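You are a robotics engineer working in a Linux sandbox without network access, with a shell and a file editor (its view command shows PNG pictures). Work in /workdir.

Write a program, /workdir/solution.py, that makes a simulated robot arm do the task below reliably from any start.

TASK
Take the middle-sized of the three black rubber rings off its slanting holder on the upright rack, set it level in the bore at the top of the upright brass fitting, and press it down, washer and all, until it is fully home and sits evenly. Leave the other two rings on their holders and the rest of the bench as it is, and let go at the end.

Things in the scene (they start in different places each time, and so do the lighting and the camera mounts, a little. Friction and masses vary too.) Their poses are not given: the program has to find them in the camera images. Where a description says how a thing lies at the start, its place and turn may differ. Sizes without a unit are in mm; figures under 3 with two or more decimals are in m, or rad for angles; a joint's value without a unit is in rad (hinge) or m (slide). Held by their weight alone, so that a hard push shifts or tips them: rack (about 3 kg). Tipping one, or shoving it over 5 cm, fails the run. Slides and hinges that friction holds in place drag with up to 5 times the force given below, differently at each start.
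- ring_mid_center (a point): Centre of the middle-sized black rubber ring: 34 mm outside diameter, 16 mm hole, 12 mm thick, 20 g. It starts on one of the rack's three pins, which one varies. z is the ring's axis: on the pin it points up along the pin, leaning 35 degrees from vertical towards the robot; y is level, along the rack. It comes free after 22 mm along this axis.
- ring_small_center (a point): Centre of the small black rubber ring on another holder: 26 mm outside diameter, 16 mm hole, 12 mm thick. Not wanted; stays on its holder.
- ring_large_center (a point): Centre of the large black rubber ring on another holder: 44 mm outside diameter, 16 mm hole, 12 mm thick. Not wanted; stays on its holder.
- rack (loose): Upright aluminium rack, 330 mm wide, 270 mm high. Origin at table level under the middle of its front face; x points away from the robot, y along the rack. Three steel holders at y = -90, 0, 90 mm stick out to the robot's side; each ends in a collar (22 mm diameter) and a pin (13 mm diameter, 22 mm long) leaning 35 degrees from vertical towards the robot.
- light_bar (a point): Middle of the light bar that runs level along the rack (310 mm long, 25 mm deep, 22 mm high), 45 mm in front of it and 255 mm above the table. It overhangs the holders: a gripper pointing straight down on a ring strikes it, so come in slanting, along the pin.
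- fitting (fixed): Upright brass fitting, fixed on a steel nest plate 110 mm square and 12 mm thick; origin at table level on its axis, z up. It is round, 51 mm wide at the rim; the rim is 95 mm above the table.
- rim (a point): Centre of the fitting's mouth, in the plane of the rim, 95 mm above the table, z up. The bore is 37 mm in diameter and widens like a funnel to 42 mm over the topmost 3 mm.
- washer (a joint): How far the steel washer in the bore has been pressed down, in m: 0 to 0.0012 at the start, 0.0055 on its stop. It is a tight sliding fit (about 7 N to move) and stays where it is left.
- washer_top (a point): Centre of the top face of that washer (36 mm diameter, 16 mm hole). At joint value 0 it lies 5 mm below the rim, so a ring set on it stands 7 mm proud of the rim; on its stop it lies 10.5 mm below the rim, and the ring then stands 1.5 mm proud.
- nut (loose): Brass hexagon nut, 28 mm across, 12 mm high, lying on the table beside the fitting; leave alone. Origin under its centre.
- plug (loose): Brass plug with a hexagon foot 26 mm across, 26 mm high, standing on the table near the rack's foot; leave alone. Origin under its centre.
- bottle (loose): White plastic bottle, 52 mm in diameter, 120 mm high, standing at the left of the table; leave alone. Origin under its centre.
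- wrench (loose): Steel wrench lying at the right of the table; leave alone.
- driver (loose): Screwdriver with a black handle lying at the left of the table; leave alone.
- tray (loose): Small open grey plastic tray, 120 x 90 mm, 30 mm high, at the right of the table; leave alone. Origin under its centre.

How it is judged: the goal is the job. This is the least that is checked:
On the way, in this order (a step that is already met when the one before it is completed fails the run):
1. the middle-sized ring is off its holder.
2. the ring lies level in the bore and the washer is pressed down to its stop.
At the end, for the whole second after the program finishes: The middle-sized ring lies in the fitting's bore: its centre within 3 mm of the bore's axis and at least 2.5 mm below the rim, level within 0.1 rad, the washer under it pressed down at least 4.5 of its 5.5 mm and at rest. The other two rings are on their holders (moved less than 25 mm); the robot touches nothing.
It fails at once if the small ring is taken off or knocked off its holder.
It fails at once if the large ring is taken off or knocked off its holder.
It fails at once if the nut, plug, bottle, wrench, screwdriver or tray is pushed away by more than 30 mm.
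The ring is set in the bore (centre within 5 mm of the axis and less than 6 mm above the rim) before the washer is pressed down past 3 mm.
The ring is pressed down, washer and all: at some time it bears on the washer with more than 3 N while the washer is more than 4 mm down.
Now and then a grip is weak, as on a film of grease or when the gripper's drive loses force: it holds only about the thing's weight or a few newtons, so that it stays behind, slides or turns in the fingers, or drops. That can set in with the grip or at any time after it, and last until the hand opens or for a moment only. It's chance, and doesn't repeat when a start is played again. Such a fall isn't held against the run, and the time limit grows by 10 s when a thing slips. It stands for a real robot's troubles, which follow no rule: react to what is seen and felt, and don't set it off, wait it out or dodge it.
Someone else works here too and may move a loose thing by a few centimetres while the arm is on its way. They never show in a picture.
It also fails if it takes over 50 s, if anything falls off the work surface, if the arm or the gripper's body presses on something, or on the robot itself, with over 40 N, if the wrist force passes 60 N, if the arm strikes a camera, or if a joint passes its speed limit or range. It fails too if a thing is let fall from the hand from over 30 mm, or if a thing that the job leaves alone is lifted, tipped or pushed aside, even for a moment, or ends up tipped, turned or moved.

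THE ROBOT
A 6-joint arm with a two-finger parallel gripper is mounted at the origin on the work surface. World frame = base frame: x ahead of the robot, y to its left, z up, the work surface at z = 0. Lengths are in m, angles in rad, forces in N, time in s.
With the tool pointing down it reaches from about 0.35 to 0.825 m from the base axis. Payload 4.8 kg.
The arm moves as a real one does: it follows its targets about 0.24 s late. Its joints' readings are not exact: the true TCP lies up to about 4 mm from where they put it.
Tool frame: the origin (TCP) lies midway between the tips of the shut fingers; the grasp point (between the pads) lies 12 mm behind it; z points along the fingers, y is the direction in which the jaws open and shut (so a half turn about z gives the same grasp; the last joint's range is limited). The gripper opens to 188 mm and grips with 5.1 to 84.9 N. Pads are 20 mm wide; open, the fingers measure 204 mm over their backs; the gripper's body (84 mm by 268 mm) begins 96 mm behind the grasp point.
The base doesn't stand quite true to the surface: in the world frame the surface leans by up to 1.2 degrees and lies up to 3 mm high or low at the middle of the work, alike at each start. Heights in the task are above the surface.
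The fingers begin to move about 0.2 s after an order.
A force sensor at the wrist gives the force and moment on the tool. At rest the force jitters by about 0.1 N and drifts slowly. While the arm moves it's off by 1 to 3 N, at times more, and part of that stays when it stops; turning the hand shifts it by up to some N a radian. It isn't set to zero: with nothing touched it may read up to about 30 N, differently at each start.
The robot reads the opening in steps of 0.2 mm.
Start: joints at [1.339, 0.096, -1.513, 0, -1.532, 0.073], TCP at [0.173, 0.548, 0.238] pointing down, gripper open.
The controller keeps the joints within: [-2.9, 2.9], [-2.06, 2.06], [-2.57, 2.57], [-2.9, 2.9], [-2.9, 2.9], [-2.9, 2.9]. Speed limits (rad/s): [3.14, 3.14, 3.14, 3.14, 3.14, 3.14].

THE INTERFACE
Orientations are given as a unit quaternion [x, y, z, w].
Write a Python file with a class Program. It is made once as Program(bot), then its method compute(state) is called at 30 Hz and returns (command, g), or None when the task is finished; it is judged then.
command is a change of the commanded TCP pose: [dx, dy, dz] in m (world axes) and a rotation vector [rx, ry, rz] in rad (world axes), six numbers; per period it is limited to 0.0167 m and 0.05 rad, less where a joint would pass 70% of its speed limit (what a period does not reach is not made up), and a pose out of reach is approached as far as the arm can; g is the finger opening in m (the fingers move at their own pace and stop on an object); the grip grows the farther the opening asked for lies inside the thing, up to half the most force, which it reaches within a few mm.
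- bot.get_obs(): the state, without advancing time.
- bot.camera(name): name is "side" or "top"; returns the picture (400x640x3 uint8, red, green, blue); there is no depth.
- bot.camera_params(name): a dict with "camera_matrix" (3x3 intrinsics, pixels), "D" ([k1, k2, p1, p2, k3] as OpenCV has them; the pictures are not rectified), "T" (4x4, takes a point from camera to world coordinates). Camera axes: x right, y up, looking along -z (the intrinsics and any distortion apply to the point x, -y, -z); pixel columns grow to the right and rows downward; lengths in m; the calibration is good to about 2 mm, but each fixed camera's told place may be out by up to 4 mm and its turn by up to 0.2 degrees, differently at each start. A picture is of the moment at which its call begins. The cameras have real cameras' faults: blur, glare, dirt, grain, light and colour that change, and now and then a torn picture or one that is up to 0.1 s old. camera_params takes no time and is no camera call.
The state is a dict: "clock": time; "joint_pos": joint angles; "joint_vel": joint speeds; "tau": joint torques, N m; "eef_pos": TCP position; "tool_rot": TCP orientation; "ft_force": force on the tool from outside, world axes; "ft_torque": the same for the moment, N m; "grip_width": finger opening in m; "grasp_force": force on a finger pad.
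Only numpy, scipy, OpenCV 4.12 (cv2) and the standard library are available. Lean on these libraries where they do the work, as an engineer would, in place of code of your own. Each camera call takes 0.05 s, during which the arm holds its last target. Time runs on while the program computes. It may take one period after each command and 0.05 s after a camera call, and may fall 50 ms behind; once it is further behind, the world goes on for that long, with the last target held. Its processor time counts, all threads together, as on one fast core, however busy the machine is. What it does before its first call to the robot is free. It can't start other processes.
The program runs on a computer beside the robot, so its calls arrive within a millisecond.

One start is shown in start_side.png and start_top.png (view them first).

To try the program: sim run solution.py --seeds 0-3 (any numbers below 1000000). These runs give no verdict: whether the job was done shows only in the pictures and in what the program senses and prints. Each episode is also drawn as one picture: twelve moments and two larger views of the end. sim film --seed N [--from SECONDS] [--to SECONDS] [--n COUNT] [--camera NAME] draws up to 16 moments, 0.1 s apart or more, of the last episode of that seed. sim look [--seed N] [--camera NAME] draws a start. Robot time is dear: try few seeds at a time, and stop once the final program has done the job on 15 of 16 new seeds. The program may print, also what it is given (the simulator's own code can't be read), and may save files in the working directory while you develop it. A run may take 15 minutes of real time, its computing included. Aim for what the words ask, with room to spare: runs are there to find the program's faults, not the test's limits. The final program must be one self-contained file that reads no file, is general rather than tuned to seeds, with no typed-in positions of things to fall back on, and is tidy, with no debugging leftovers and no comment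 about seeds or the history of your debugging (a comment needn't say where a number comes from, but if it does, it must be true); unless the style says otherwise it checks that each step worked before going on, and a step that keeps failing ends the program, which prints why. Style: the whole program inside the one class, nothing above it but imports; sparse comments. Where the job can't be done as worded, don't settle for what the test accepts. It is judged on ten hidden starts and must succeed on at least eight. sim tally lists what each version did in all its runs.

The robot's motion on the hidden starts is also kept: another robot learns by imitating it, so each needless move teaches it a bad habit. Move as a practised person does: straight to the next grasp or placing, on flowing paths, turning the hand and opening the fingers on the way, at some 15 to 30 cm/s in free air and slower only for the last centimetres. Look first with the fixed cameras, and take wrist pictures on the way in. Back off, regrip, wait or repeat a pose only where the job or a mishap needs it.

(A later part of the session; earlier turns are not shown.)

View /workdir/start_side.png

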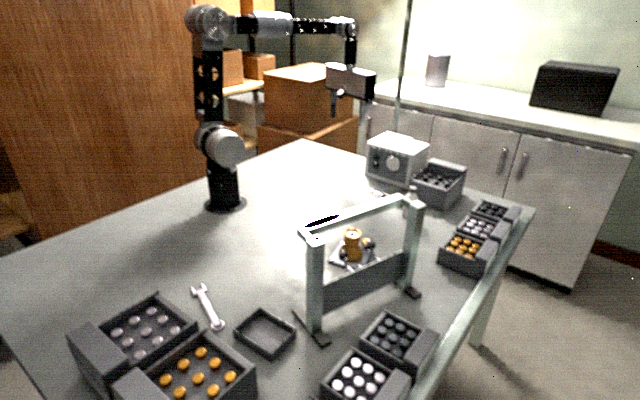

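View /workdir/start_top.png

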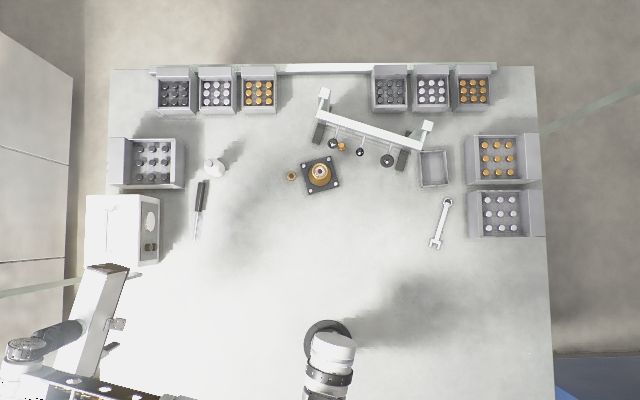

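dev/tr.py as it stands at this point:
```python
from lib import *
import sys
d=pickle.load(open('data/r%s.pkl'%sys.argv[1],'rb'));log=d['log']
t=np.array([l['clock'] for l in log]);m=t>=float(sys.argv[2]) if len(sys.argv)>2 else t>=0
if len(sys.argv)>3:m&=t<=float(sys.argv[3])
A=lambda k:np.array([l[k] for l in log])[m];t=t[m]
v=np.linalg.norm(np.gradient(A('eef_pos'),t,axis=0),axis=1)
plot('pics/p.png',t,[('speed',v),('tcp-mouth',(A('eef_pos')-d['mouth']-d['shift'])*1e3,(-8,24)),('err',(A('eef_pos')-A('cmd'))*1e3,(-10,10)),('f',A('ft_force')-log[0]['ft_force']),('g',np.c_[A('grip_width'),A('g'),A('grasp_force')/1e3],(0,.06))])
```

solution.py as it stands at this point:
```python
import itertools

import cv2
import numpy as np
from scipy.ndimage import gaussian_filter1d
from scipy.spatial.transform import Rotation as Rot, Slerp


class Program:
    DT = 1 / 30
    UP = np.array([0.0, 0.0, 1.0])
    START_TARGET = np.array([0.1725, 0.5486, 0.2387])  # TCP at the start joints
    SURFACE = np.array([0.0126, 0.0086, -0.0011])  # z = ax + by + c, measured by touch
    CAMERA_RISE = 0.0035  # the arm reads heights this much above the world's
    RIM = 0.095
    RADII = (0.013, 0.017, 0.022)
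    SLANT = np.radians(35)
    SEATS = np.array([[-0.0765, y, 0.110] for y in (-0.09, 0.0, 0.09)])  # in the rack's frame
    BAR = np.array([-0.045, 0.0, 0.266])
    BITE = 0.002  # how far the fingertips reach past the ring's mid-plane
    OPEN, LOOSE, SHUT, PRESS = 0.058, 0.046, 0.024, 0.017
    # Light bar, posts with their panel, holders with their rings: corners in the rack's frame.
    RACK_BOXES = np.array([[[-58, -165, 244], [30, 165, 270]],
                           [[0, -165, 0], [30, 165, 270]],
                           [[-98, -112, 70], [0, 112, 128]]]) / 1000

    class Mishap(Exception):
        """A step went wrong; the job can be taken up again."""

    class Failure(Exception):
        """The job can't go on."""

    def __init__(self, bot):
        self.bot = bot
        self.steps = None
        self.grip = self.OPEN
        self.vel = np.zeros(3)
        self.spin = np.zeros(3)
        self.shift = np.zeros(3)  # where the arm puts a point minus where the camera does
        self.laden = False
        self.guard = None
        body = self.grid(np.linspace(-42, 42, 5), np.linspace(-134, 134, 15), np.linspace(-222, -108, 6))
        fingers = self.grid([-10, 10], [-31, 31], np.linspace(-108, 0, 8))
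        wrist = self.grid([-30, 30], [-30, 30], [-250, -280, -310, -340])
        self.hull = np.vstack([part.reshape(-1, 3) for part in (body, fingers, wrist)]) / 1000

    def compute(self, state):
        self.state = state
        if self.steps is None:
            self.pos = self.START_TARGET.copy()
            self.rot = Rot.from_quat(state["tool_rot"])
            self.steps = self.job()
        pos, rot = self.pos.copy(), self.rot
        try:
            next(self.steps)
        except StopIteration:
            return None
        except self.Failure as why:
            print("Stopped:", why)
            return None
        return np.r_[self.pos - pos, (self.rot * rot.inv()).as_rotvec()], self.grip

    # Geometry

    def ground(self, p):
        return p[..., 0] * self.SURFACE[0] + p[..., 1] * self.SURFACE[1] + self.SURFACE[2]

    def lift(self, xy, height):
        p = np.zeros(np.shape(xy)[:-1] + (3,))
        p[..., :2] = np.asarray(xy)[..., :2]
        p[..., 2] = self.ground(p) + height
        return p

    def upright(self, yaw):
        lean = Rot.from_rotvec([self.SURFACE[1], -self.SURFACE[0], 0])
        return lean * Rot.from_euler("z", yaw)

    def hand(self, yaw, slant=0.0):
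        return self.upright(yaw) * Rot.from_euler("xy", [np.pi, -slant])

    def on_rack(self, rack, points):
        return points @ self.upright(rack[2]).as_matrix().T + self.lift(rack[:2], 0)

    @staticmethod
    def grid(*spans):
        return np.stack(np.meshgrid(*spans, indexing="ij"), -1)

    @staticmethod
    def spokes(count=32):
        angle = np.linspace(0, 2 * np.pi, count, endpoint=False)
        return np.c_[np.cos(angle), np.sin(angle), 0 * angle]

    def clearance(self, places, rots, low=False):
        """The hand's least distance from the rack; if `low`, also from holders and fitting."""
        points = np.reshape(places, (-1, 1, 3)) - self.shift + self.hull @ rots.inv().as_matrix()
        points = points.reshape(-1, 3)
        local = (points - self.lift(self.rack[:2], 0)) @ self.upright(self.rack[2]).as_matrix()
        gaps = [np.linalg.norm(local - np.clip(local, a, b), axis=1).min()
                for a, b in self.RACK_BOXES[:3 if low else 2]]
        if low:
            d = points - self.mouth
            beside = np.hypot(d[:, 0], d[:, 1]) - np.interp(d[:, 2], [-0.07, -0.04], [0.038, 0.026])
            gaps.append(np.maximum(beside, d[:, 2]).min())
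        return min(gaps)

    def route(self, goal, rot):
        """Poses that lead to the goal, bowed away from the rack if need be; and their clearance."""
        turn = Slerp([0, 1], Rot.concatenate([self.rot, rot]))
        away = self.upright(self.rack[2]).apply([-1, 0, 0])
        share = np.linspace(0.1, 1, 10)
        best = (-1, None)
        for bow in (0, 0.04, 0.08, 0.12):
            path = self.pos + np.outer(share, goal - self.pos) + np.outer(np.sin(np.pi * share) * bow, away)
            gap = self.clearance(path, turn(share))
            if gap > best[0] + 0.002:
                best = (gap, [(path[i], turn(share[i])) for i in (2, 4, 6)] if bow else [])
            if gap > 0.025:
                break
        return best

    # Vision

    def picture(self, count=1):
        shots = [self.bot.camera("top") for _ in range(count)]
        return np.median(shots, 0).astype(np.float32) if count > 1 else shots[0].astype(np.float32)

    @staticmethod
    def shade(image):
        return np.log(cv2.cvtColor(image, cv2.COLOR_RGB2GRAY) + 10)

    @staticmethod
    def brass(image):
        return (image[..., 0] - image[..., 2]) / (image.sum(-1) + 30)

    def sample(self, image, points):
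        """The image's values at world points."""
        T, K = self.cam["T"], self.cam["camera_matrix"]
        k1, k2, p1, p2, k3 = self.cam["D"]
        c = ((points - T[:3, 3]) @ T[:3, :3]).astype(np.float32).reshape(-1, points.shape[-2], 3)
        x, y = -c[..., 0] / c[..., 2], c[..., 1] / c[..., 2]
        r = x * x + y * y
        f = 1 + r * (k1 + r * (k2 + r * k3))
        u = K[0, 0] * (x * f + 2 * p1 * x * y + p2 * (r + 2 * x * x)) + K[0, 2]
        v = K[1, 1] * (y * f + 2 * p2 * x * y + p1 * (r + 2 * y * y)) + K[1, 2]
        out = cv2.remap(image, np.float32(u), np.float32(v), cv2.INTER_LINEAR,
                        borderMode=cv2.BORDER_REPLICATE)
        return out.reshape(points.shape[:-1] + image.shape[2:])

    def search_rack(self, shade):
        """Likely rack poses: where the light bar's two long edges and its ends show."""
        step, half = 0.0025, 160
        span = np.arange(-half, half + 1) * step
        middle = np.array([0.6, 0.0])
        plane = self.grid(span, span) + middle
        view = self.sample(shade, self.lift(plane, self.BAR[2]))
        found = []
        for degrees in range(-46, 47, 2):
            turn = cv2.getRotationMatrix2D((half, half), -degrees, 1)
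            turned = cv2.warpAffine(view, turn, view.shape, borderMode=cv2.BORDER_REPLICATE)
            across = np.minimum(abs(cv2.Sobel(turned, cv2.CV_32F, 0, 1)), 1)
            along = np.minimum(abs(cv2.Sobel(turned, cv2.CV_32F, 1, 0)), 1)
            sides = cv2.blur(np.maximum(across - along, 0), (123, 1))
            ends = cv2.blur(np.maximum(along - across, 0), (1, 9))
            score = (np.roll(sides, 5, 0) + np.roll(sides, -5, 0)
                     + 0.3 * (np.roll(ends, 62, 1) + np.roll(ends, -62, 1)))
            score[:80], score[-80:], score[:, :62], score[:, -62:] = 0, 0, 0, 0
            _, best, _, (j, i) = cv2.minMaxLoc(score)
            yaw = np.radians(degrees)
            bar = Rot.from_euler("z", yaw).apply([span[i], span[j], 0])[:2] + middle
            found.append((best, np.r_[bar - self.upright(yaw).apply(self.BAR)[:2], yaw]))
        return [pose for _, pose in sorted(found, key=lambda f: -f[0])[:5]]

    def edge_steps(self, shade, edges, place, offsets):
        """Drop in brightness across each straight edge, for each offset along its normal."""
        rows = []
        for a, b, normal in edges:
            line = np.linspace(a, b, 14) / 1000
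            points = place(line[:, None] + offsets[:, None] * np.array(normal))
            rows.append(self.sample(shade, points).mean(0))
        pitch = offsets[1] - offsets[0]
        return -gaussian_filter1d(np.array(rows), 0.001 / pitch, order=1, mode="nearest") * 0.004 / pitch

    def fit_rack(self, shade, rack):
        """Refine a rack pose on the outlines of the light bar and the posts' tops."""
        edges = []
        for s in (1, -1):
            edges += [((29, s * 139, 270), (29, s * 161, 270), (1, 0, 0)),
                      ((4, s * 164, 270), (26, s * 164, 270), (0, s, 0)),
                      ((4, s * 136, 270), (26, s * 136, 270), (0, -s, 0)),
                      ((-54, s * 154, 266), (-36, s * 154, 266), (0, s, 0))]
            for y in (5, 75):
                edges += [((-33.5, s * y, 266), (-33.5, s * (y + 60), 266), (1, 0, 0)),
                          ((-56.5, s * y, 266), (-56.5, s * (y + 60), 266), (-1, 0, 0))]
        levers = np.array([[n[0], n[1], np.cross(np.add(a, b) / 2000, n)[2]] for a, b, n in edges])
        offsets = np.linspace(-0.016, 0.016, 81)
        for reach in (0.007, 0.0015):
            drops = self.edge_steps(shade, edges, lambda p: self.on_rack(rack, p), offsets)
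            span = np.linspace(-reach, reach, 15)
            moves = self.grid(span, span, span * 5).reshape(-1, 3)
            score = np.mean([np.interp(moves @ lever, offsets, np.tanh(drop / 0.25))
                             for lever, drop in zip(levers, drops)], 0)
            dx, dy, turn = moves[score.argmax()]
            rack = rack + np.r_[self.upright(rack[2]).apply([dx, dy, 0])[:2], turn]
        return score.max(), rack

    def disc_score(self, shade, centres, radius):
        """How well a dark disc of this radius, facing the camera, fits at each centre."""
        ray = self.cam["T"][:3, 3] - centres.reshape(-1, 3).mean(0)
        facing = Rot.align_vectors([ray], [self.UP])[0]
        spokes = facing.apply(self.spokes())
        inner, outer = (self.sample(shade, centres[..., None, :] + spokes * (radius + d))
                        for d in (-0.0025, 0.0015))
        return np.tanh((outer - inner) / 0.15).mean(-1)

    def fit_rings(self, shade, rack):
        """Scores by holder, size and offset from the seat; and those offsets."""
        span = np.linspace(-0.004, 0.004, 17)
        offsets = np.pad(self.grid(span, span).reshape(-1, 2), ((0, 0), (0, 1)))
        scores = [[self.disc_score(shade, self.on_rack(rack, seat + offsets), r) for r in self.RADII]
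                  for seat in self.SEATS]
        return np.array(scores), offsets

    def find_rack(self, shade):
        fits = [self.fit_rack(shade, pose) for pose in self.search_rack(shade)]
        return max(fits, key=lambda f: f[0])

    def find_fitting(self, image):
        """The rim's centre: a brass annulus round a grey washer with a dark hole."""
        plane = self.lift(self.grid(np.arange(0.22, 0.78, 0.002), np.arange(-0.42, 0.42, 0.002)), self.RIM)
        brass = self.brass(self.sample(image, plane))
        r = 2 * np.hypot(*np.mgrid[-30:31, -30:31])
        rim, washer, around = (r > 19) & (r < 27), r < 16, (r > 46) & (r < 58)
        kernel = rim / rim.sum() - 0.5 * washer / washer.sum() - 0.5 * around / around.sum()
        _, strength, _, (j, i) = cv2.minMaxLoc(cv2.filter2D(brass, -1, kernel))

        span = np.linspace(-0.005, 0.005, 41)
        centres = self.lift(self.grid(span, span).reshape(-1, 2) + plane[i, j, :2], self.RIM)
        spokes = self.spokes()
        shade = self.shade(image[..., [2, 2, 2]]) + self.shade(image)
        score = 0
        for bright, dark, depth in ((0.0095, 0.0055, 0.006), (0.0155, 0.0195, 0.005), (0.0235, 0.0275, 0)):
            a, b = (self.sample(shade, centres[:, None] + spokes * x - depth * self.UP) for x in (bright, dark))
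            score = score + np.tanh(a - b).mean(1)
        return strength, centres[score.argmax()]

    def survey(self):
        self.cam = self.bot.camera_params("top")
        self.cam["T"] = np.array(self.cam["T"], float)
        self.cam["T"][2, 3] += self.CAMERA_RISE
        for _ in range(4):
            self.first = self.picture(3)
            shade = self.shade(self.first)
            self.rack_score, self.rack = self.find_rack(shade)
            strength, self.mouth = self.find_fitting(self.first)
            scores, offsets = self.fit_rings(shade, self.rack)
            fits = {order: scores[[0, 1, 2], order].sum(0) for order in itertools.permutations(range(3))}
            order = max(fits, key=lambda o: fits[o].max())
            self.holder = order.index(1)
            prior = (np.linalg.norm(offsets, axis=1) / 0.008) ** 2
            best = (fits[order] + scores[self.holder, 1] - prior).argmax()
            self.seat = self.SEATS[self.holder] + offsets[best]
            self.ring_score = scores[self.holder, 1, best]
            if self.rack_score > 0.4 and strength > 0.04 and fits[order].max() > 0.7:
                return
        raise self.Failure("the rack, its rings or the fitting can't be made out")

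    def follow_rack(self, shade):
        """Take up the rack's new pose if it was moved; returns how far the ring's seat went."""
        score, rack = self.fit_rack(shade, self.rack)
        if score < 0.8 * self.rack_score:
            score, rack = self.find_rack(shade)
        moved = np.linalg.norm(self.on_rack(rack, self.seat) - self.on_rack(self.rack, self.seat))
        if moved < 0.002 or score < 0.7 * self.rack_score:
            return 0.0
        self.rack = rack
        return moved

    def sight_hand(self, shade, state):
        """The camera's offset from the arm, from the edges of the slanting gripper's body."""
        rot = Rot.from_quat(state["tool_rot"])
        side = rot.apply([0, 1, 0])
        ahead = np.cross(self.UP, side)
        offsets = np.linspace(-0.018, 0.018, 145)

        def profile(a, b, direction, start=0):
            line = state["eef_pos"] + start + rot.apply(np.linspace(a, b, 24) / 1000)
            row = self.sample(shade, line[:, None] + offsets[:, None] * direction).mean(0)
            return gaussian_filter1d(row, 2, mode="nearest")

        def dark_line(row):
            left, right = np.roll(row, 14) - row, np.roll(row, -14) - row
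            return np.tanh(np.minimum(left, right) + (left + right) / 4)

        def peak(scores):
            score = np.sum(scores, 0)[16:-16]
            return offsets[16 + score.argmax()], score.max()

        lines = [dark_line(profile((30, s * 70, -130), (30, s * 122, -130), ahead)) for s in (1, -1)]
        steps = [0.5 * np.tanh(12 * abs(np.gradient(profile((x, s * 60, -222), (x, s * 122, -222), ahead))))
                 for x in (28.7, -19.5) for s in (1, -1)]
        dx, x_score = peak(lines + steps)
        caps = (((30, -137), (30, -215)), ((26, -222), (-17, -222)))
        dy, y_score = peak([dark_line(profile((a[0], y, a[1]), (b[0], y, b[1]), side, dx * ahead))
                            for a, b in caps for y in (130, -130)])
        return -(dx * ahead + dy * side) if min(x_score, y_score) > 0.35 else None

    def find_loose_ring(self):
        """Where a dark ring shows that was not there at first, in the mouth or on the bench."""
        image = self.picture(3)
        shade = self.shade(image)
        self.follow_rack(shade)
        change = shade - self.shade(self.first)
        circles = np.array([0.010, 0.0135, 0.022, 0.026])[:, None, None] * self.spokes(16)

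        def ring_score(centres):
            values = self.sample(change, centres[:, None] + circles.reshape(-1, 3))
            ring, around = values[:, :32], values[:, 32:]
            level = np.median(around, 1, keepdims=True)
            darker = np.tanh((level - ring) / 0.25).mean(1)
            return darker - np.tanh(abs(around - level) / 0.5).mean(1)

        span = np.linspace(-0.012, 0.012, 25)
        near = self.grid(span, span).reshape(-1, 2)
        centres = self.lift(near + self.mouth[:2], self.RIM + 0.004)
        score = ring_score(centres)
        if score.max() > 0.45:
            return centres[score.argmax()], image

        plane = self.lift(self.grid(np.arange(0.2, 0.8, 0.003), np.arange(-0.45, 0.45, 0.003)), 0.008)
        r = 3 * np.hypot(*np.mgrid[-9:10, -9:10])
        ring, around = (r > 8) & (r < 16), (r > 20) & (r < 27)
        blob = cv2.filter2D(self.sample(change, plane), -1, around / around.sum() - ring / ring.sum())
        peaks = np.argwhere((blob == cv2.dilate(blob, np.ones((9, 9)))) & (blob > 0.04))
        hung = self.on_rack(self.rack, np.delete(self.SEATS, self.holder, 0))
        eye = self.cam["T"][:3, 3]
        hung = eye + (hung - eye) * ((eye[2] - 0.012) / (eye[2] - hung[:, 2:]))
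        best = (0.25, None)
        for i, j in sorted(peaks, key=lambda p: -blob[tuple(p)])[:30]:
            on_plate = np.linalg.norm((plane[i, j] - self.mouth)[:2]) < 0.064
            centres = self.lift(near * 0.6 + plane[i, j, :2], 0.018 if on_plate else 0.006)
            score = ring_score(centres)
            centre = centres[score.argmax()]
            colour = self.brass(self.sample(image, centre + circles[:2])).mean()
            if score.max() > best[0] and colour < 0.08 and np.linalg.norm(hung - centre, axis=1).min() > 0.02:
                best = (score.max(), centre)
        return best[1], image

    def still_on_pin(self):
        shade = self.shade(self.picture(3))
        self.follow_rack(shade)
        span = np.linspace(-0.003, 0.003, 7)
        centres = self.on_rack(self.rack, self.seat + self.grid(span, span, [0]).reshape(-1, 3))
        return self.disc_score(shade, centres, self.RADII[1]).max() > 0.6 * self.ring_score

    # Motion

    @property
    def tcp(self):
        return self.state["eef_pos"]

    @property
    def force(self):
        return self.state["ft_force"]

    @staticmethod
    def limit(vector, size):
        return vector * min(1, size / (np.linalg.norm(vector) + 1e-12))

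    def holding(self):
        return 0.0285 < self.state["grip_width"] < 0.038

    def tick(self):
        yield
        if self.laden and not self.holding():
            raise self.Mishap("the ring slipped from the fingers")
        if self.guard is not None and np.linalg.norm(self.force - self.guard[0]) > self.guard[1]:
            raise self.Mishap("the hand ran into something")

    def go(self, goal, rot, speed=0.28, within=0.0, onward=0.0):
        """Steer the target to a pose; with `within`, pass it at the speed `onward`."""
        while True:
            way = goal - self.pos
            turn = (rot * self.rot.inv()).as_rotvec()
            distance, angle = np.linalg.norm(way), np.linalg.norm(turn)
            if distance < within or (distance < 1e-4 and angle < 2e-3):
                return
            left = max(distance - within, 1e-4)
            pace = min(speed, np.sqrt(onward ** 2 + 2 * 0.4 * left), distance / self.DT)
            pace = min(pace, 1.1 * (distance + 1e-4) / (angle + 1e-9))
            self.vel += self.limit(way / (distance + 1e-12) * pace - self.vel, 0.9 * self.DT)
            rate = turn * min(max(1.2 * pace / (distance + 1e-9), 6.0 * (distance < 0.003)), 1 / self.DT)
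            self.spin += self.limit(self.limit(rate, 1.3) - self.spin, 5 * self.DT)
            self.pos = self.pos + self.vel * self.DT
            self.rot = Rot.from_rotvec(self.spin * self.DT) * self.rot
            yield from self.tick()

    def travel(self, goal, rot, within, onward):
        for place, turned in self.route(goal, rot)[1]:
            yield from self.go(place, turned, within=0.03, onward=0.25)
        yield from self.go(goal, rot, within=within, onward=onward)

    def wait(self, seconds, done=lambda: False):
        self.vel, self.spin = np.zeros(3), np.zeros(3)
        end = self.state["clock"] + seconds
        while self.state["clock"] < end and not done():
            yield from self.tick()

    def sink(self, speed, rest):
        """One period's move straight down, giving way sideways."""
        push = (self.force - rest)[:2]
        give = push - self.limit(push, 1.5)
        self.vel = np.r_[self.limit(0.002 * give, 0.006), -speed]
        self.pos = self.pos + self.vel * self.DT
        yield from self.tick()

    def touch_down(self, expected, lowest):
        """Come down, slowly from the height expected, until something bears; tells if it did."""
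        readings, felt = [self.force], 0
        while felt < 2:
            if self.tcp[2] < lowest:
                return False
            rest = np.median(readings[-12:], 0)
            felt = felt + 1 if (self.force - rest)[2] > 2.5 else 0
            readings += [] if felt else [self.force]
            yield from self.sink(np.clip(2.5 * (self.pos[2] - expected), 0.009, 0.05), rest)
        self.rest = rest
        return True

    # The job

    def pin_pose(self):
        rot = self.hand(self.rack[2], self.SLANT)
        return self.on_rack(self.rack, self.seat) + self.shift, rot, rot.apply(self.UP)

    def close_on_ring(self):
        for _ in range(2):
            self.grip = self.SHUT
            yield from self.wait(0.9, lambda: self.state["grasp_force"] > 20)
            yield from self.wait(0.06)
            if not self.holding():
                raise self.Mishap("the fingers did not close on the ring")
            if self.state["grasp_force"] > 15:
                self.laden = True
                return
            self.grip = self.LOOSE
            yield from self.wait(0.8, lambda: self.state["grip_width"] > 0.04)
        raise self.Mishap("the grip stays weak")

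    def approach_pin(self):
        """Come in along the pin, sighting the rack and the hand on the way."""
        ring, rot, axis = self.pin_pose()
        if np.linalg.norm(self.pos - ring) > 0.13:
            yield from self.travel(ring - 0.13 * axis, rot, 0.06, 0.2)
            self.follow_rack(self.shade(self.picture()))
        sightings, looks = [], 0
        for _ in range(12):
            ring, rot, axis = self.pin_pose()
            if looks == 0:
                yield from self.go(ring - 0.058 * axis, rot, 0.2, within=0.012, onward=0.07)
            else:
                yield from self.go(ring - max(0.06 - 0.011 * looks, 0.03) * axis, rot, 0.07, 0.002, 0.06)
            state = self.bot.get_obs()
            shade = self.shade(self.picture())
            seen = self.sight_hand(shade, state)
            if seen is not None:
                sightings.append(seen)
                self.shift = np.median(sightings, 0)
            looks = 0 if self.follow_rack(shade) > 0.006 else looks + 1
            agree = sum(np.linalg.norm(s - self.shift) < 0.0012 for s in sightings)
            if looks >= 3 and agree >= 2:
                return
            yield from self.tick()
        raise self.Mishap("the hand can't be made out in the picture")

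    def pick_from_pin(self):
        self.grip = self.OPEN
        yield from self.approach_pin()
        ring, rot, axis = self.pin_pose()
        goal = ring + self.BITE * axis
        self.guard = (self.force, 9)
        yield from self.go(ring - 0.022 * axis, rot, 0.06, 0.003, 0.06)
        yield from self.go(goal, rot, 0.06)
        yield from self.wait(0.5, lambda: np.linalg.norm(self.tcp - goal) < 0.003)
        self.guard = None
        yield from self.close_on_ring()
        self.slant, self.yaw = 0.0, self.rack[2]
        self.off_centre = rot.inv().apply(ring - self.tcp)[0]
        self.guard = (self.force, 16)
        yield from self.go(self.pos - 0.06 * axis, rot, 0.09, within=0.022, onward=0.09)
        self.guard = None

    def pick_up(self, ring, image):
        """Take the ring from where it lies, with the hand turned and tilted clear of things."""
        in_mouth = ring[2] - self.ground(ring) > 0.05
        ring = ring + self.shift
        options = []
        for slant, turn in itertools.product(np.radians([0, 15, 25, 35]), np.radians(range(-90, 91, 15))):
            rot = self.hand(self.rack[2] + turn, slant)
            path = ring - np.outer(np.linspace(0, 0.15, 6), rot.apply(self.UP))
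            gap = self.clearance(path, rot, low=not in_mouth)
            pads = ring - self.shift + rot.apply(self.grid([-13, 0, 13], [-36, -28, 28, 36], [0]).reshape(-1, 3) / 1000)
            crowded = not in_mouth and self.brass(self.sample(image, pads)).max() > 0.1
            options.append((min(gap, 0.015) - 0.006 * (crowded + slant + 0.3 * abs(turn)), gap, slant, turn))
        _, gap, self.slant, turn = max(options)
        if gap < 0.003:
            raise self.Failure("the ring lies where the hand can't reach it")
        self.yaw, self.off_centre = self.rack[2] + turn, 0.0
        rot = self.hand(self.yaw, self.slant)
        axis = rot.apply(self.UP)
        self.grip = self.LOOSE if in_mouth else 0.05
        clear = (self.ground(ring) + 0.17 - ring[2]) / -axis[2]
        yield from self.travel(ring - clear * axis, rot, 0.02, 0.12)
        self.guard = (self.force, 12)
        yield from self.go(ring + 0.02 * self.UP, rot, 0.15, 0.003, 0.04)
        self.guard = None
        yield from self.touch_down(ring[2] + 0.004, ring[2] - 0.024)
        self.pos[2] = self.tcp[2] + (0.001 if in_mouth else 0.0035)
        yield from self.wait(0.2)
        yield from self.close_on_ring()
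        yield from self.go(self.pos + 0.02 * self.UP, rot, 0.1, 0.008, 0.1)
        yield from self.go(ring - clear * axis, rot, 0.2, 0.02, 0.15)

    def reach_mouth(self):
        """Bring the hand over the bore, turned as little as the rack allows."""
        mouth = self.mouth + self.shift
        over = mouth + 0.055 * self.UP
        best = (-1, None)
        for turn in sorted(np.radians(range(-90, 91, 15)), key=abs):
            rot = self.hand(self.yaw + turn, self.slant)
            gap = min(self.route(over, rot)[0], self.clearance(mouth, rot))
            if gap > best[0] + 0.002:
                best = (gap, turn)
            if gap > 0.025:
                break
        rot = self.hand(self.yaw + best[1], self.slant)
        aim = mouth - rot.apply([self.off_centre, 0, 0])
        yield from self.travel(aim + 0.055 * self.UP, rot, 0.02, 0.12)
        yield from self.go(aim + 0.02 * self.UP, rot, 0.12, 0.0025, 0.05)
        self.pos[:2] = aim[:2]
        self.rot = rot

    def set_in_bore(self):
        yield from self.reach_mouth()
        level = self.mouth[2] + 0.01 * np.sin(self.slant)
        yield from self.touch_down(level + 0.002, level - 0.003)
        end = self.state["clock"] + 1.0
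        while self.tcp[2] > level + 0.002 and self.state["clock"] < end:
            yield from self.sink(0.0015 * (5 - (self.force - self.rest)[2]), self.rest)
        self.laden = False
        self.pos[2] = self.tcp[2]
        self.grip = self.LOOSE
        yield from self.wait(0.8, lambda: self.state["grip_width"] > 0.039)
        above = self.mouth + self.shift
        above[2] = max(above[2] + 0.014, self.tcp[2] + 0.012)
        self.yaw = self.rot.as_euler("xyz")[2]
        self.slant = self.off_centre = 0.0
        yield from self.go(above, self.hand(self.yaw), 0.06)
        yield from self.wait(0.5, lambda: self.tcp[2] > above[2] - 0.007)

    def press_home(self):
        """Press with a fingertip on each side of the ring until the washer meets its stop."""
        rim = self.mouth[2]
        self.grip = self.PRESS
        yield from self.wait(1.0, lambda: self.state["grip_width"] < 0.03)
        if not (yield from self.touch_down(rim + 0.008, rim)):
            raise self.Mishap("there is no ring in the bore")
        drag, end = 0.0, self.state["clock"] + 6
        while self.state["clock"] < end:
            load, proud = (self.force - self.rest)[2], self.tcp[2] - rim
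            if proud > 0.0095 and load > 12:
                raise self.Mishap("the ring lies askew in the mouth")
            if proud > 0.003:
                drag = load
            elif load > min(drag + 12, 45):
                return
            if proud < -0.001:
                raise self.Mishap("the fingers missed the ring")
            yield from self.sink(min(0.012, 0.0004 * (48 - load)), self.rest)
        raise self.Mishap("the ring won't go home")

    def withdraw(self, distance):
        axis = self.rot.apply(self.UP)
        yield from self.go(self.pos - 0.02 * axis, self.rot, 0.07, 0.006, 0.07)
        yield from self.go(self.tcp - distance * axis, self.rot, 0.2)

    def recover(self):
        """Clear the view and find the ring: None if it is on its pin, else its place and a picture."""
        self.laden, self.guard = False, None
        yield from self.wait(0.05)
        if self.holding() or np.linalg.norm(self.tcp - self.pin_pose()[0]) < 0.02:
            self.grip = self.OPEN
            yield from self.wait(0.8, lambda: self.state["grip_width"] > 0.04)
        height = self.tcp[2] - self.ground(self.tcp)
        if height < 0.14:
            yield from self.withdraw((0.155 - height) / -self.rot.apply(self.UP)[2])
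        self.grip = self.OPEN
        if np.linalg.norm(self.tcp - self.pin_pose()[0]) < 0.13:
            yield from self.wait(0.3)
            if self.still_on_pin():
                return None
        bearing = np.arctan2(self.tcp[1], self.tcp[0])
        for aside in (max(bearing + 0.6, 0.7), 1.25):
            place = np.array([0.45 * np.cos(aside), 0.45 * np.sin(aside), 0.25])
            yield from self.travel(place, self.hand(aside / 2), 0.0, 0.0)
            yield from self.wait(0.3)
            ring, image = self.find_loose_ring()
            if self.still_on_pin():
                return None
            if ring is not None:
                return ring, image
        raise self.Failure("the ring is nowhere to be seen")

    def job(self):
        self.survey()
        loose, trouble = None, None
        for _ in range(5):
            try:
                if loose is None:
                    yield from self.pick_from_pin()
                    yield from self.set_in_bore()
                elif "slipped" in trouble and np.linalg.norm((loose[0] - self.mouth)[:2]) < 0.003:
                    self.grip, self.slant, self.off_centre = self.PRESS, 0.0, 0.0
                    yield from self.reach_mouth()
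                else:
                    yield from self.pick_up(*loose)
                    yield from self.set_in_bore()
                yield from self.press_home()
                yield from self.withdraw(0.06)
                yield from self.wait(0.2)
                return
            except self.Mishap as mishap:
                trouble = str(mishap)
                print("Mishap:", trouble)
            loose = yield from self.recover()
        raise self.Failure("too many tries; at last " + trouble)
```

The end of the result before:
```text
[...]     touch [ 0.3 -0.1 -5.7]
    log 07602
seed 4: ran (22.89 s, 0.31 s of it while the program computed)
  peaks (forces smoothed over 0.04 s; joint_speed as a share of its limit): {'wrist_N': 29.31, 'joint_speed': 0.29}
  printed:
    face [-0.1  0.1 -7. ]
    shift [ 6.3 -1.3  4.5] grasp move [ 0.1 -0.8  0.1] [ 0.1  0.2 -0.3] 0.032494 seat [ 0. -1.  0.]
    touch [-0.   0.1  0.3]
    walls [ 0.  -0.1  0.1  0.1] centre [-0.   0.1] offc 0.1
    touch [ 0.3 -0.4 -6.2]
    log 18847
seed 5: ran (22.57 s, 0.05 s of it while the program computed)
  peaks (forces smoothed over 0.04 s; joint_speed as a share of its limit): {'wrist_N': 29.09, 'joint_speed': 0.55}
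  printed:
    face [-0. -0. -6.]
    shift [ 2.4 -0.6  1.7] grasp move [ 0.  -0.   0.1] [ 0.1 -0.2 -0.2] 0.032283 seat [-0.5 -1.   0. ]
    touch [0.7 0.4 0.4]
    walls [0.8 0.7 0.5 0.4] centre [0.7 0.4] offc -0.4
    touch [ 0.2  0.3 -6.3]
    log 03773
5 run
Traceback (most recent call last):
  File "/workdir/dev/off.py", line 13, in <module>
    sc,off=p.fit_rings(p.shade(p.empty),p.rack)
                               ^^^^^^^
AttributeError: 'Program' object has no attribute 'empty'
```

```bash
cd /workdir; sed -i 's/p.empty/p.first/g' dev/off.py; python3 dev/off.py | cut -c1-150; python3 dev/tr.py 02456 9; cp pics/p.png pics/p1.png; python3 dev/tr.py 18847
```

View /workdir/pics/p1.png

View /workdir/pics/p.png

```text
0 0.38s 0.86 [4.1828 2.7938 5.9806] (0, 2, 1) 2.98 1.96 [-0.5 -0.5] [ 0.  -0.5] [-0.5 -0.5]
1 0.33s 0.81 [4.0582 0.5341 0.3884] (1, 0, 2) 1.86 1.60 [-2.   2.5] [-2.  2.] [-2.  1.]
2 0.37s 0.82 [2.7778 1.8207 5.0346] (2, 0, 1) 2.98 2.19 [0.5 0. ] [ 0. -1.] [ 0. -1.]
3 0.36s 0.86 [3.6765 2.674  9.2577] (0, 1, 2) 2.98 2.24 [ 0. -1.] [-0.5 -2. ] [ 0.5 -2. ]
4 0.32s 0.86 [ 3.3332  2.3754 -1.9831] (2, 1, 0) 2.78 1.85 [-0.5 -1. ] [-0.5 -2.5] [0. 0.]
5 0.30s 0.80 [0.8565 1.7669 0.8413] (1, 2, 0) 2.99 2.35 [ 0.  -0.5] [-0.5 -1.5] [ 0. -2.]
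6 0.30s 0.90 [3.4419 3.3548 4.4313] (2, 1, 0) 2.99 1.92 [0. 0.] [-0.5  0.5] [ 0.5 -0.5]
7 0.31s 0.90 [2.5056 1.3553 3.5175] (0, 1, 2) 2.96 2.34 [ 0.  -1.5] [-1. -2.] [ 0.  -2.5]
8 0.30s 0.85 [3.0837 2.4895 0.4726] (0, 2, 1) 2.98 1.86 [-0.5 -1.5] [-0.5 -2.5] [-0.5 -1.5]
9 0.30s 0.82 [ 2.6081  2.8976 -4.2842] (2, 0, 1) 2.93 1.95 [ 0.  -0.5] [ 0. -1.] [ 0.5 -2. ]
10 0.30s 0.94 [2.798  0.9747 5.7953] (2, 0, 1) 2.99 2.10 [0. 0.] [-1.  -0.5] [-0.5 -1.5]
11 0.29s 0.78 [ 2.1508  2.8137 10.2973] (2, 0, 1) 2.79 1.75 [-0.5 -2. ] [-0.5 -1.5] [-1. -3.]
12 0.30s 0.83 [3.2521 2.2105 4.0683] (0, 2, 1) 2.95 2.07 [ 0. -1.] [-0.5 -1. ] [ 0.5 -1.5]
13 0.31s 0.79 [3.2852 0.598  1.667 ] (0, 1, 2) 2.78 2.07 [ 0.  -0.5] [-1.  -1.5] [ 0.  -0.5]
14 0.34s 0.87 [2.7925 3.2231 6.875 ] (0, 1, 2) 2.55 1.77 [-0.5 -0.5] [-1.5 -1. ] [0. 0.]
15 0.34s 0.90 [ 1.8153  3.7488 -0.0339] (0, 1, 2) 2.03 1.68 [-1.5  1. ] [-2.5  0. ] [-2.  -0.5]
16 0.34s 0.79 [2.3323 4.0545 3.8447] (0, 1, 2) 2.69 1.76 [-0.5 -1.5] [-1.5 -1.5] [-1. -1.]
17 0.31s 0.83 [3.0278 3.4205 2.8945] (2, 0, 1) 3.00 2.15 [0. 0.] [0.5 0. ] [ 0.  -0.5]
18 0.32s 0.83 [3.1984 2.401  7.6807] (0, 1, 2) 2.85 1.79 [ 0.  -1.5] [0.  0.5] [-0.5 -1.5]
19 0.34s 0.91 [2.6569 2.4261 5.4175] (0, 1, 2) 2.78 1.94 [-1.  -2.5] [0. 0.] [-1.  -3.5]
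[ 0.0005 -0.001  -0.0054] 0.0008734041266772663
```

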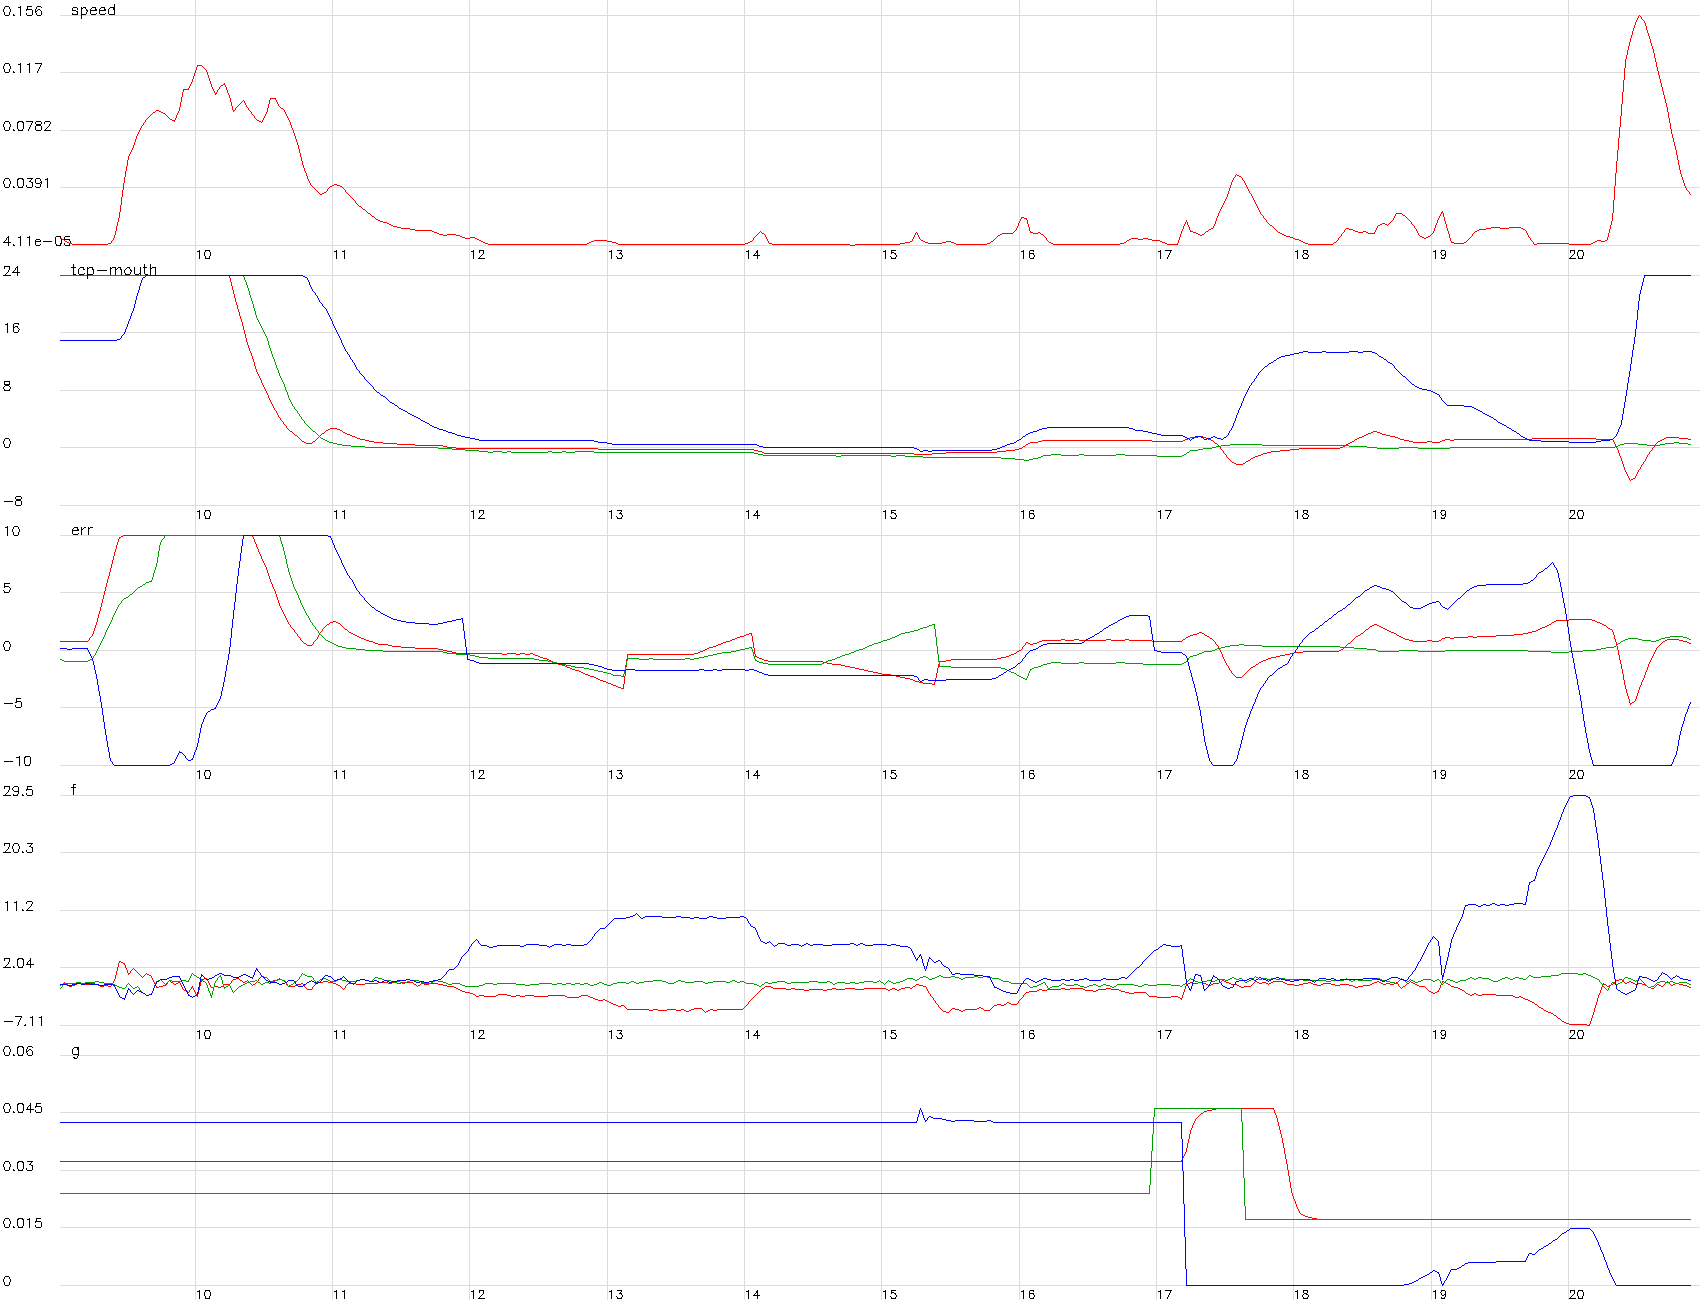

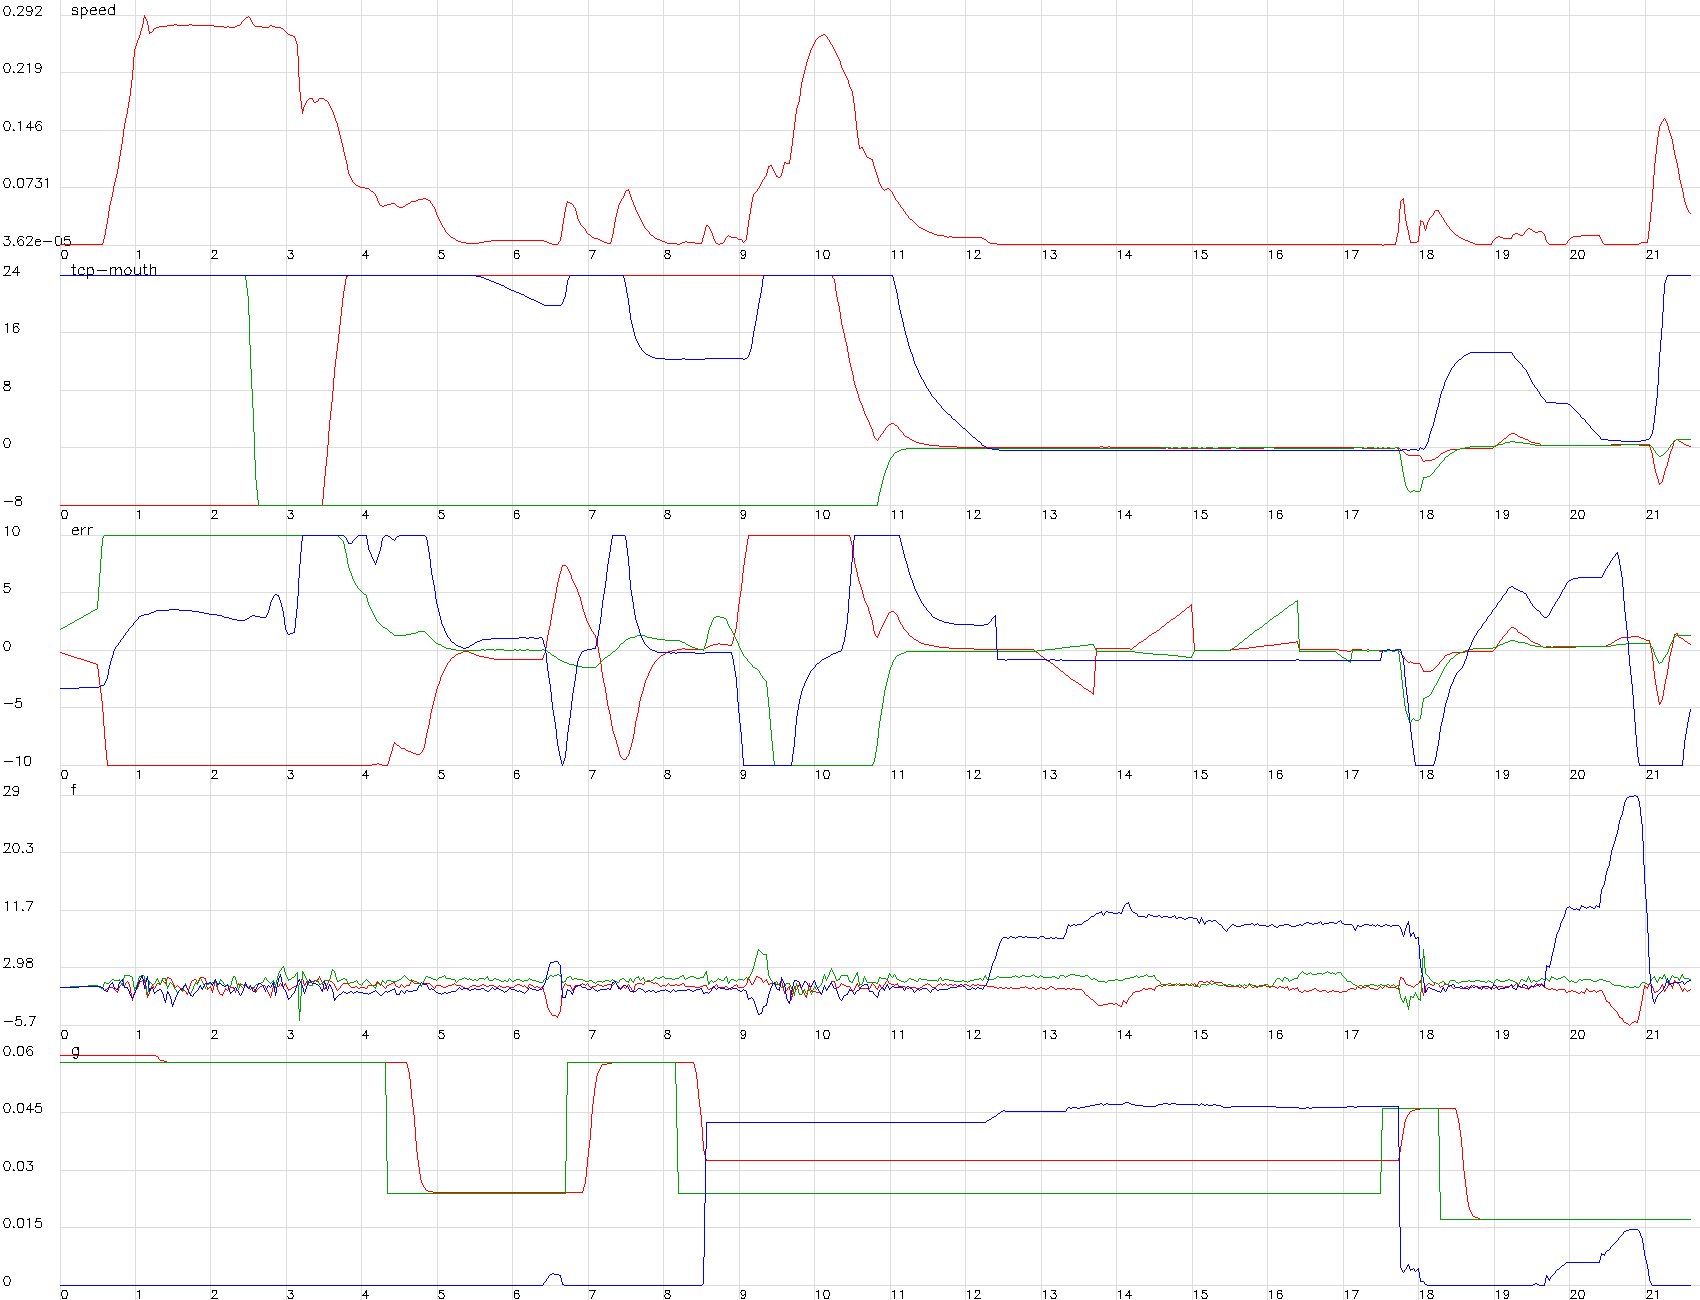

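```bash
cd /workdir; python3 - <<'E'
s=open('solution.py').read()
def rep(a,b):
    global s
    assert s.count(a)==1,a
    s=s.replace(a,b)
rep("[-0.0765, y, 0.110] for y in (-0.09, 0.0, 0.09)","[-0.0768, y - 0.001, 0.1104] for y in (-0.09, 0.0, 0.09)")
rep("0.0086, -0.0011]","0.0086, -0.0015]")
rep("[-0.0768, y - 0.001, 0.1104]","[-0.0768, y - 0.001, 0.1108]")
rep("0.058, 0.046, 0.024, 0.017","0.058, 0.046, 0.021, 0.017")
rep('''            scores, offsets = self.fit_rings(shade, self.rack)
            fits = {order: scores[[0, 1, 2], order].sum(0) for order in itertools.permutations(range(3))}
            order = max(fits, key=lambda o: fits[o].max())
            self.holder = order.index(1)
            prior = (np.linalg.norm(offsets, axis=1) / 0.008) ** 2
            best = (fits[order] + scores[self.holder, 1] - prior).argmax()
            self.seat = self.SEATS[self.holder] + offsets[best]
            self.ring_score = scores[self.holder, 1, best]
            if self.rack_score > 0.4 and strength > 0.04 and fits[order].max() > 0.7:
                return
''','''            self.ring_fits = self.fit_rings(shade, self.rack)
            match = self.choose_holder()
            if self.rack_score > 0.4 and strength > 0.04 and match > 0.7:
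                return
''')
rep('''    def survey(self):''','''    def choose_holder(self):
        """Take the order of ring sizes on the holders that fits best."""
        scores, offsets = self.ring_fits
        if not self.orders:
            raise self.Failure("no holder carries a ring of the middle size")
        prior = (np.linalg.norm(offsets, axis=1) / 0.004) ** 2
        fits = {order: scores[[0, 1, 2], order].sum(0) - prior for order in self.orders}
        order = max(fits, key=lambda o: fits[o].max())
        self.holder = order.index(1)
        best = (fits[order] + scores[self.holder, 1]).argmax()
        self.seat = self.SEATS[self.holder] + offsets[best]
        self.ring_score = scores[self.holder, 1, best]
        return fits[order][best]

    def survey(self):''')
rep('''        self.laden = False
        self.guard = None
''','''        self.laden = False
        self.guard = None
        self.orders = list(itertools.permutations(range(3)))
''')
rep('''            if not self.holding():
                raise self.Mishap("the fingers did not close on the ring")
            if self.state["grasp_force"] > 15:
''','''            if not self.holding():
                return False
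            if self.state["grasp_force"] > 15:
''')
rep('''                self.laden = True
                return
''','''                self.laden = True
                return True
''')
rep('''        yield from self.close_on_ring()
        self.slant, self.yaw''','''        if not (yield from self.close_on_ring()):
            if self.state["grasp_force"] > 15 and self.state["grip_width"] < 0.046:
                size = 2 if self.state["grip_width"] > 0.034 else 0
                self.orders = [order for order in self.orders if order[self.holder] == size]
                self.choose_holder()
            raise self.Mishap("the fingers did not close on the middle-sized ring")
        self.slant, self.yaw''')
rep('''        yield from self.close_on_ring()
        yield from self.go(self.pos + 0.02''','''        if not (yield from self.close_on_ring()):
            raise self.Mishap("the fingers did not close on the fallen ring")
        yield from self.go(self.pos + 0.02''')
rep('''        if self.holding() or np.linalg.norm(self.tcp - self.pin_pose()[0]) < 0.02:
            self.grip = self.OPEN
            yield from self.wait(0.8, lambda: self.state["grip_width"] > 0.04)
''','''        if self.state["grasp_force"] > 1 and self.grip == self.SHUT:
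            self.grip = self.OPEN
            yield from self.wait(0.8, lambda: self.state["grip_width"] > 0.05)
''')
rep('''        if np.linalg.norm(self.tcp - self.pin_pose()[0]) < 0.13:
''','''        if np.linalg.norm(self.tcp - self.pin_pose()[0]) < 0.2:
''')
rep('''        level = self.mouth[2] + 0.01 * np.sin(self.slant)
        yield from self.touch_down(level + 0.002, level - 0.003)
        end = self.state["clock"] + 1.0
        while self.tcp[2] > level + 0.002 and self.state["clock"] < end:
            yield from self.sink(0.0015 * (5 - (self.force - self.rest)[2]), self.rest)
        self.laden = False
        self.pos[2] = self.tcp[2]
        self.grip''','''        level = self.mouth[2] + 0.01 * np.sin(self.slant) + 0.0006  # fingertips just clear of the rim
        if (yield from self.touch_down(level, level)):
            end = self.state["clock"] + 1.0
            while self.tcp[2] > level + 0.001 and self.state["clock"] < end:
                yield from self.sink(0.0015 * (5 - (self.force - self.rest)[2]), self.rest)
            self.pos[2] = self.tcp[2] + 0.003
        self.laden = False
        self.grip''')
rep('''            if self.tcp[2] < lowest:
                return False
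''','''            if self.tcp[2] < lowest + 0.0006:
                return False
''')
rep('''            yield from self.sink(np.clip(2.5 * (self.pos[2] - expected), 0.009, 0.05), rest)
''','''            speed = np.clip(3 * (self.pos[2] - expected), 0.01, 0.05)
            yield from self.sink(speed if self.pos[2] > lowest else 0.001, rest)
''')
rep('''        if not (yield from self.touch_down(rim + 0.008, rim)):''','''        if not (yield from self.touch_down(rim + 0.008, rim - 0.002)):''')
rep('''self.state["grip_width"] < 0.03)''','''self.state["grip_width"] < 0.044)''')
open('solution.py','w').write(s)
E
cat > dev/probe.py <<'E'
    def close_on_ring(s):
        f=s.force; p=s.tcp
        r=yield from super().close_on_ring()
        print('shift',np.round(s.shift*1e3,1),'tcp-ring',np.round(s.rot.inv().apply(s.tcp-s.pin_pose()[0])*1e3,1),np.round(s.rot.inv().apply(s.force-f),1),s.state['grip_width'],'seat',np.round((s.seat-s.SEATS[s.holder])*1e3,1))
        return r
    def touch_down(s,a,b):
        r=yield from super().touch_down(a,b)
        print('touch',r,np.round(s.rot.inv().apply(s.tcp-s.mouth-s.shift)*1e3,1))
        if s.laden and not r and WALLS:
            c=s.pos.copy(); res=[]; yield from s.wait(.3); f=s.force
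            for d in ([1,0,0],[-1,0,0],[0,1,0],[0,-1,0]):
                w=np.array(d,float);n=0
                while n<2 and np.linalg.norm(s.pos-c)<.010:
                    n=n+1 if -(s.force-f)@w>1.2 else 0
                    s.pos=s.pos+w*.006*s.DT; yield
                res.append((s.tcp-s.mouth-s.shift)[np.argmax(np.abs(d))]*1e3); s.pos=c-w*.001*(sum(d)<0)
                yield from s.wait(.4)
            print('walls',np.round(res,1),'centre',np.round([sum(res[:2])/2,sum(res[2:])/2],1),'offc',round(s.off_centre*1e3,1),'z',round((s.tcp-s.mouth)[2]*1e3,1),'way',np.round(s.mouth-s.on_rack(s.rack,s.seat),2),'yaw',round(s.rack[2],2))
        return r
E
(cat solution.py dev/wrap.py dev/probe.py; echo WALLS=True) > dev/t.py; for s in 10 15-16 18; do sim run dev/t.py --seeds $s | grep -v drawn; done
```

```text
seed 10: ran (18.95 s, 0.13 s of it while the program computed)
  peaks (forces smoothed over 0.04 s; joint_speed as a share of its limit): {'wrist_N': 28.84, 'joint_speed': 0.27}
  printed:
    shift [4. 1. 0.] tcp-ring [ 0.1 -0.1  2. ] [ 0.7  0.1 -1.3] 0.032494 seat [0. 0. 0.]
    touch False [ 0.2  0.1 -1.2]
    walls [ 0.4  0.2 -0.4 -0.5] centre [ 0.3 -0.4] offc -0.1 z -0.1 way [-0.29 -0.24 -0.02] yaw -0.34
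    touch True [ 0.7  0.  -7. ]
    log 05355
1 run
seed 15: ran (18.57 s, 0.18 s of it while the program computed)
  peaks (forces smoothed over 0.04 s; joint_speed as a share of its limit): {'wrist_N': 31.51, 'joint_speed': 0.27}
  printed:
    shift [3.4 0.2 0. ] tcp-ring [0.  0.2 1.9] [-0.1 -0.3 -1.6] 0.032283 seat [-0.5  1.   0. ]
    touch False [ 0.   0.1 -1.2]
    walls [ 0.2  0.  -0.1 -0.2] centre [ 0.1 -0.1] offc -0.0 z -0.1 way [-0.13 -0.3  -0.02] yaw 0.51
    touch True [ 0.4  0.3 -6.4]
    log 03777
seed 16: ran (13.66 s, 0.21 s of it while the program computed)
  peaks (forces smoothed over 0.04 s; joint_speed as a share of its limit): {'wrist_N': 29.68, 'joint_speed': 0.26}
  printed:
    shift [ 5.5  4.5 -0. ] tcp-ring [0. 0. 2.] [ 0.  -0.8 -2. ] 0.032283 seat [-0.5 -0.5  0. ]
    touch True [-0.4  0.1 -1.4]
    touch True [ 0.4 -0.3 -6.6]
    log 09192
2 run
seed 18: ran (13.41 s, 0.09 s of it while the program computed)
  peaks (forces smoothed over 0.04 s; joint_speed as a share of its limit): {'wrist_N': 29.84, 'joint_speed': 0.31}
  printed:
    shift [ 3.1 -0.5 -0. ] tcp-ring [0.  0.1 1.9] [-0.6  0.3 -2. ] 0.032283 seat [ 0.  -0.5  0. ]
    touch True [ 0.   0.6 -1.3]
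    touch True [ 0.4  0.5 -7.1]
    log 08997
1 run
```

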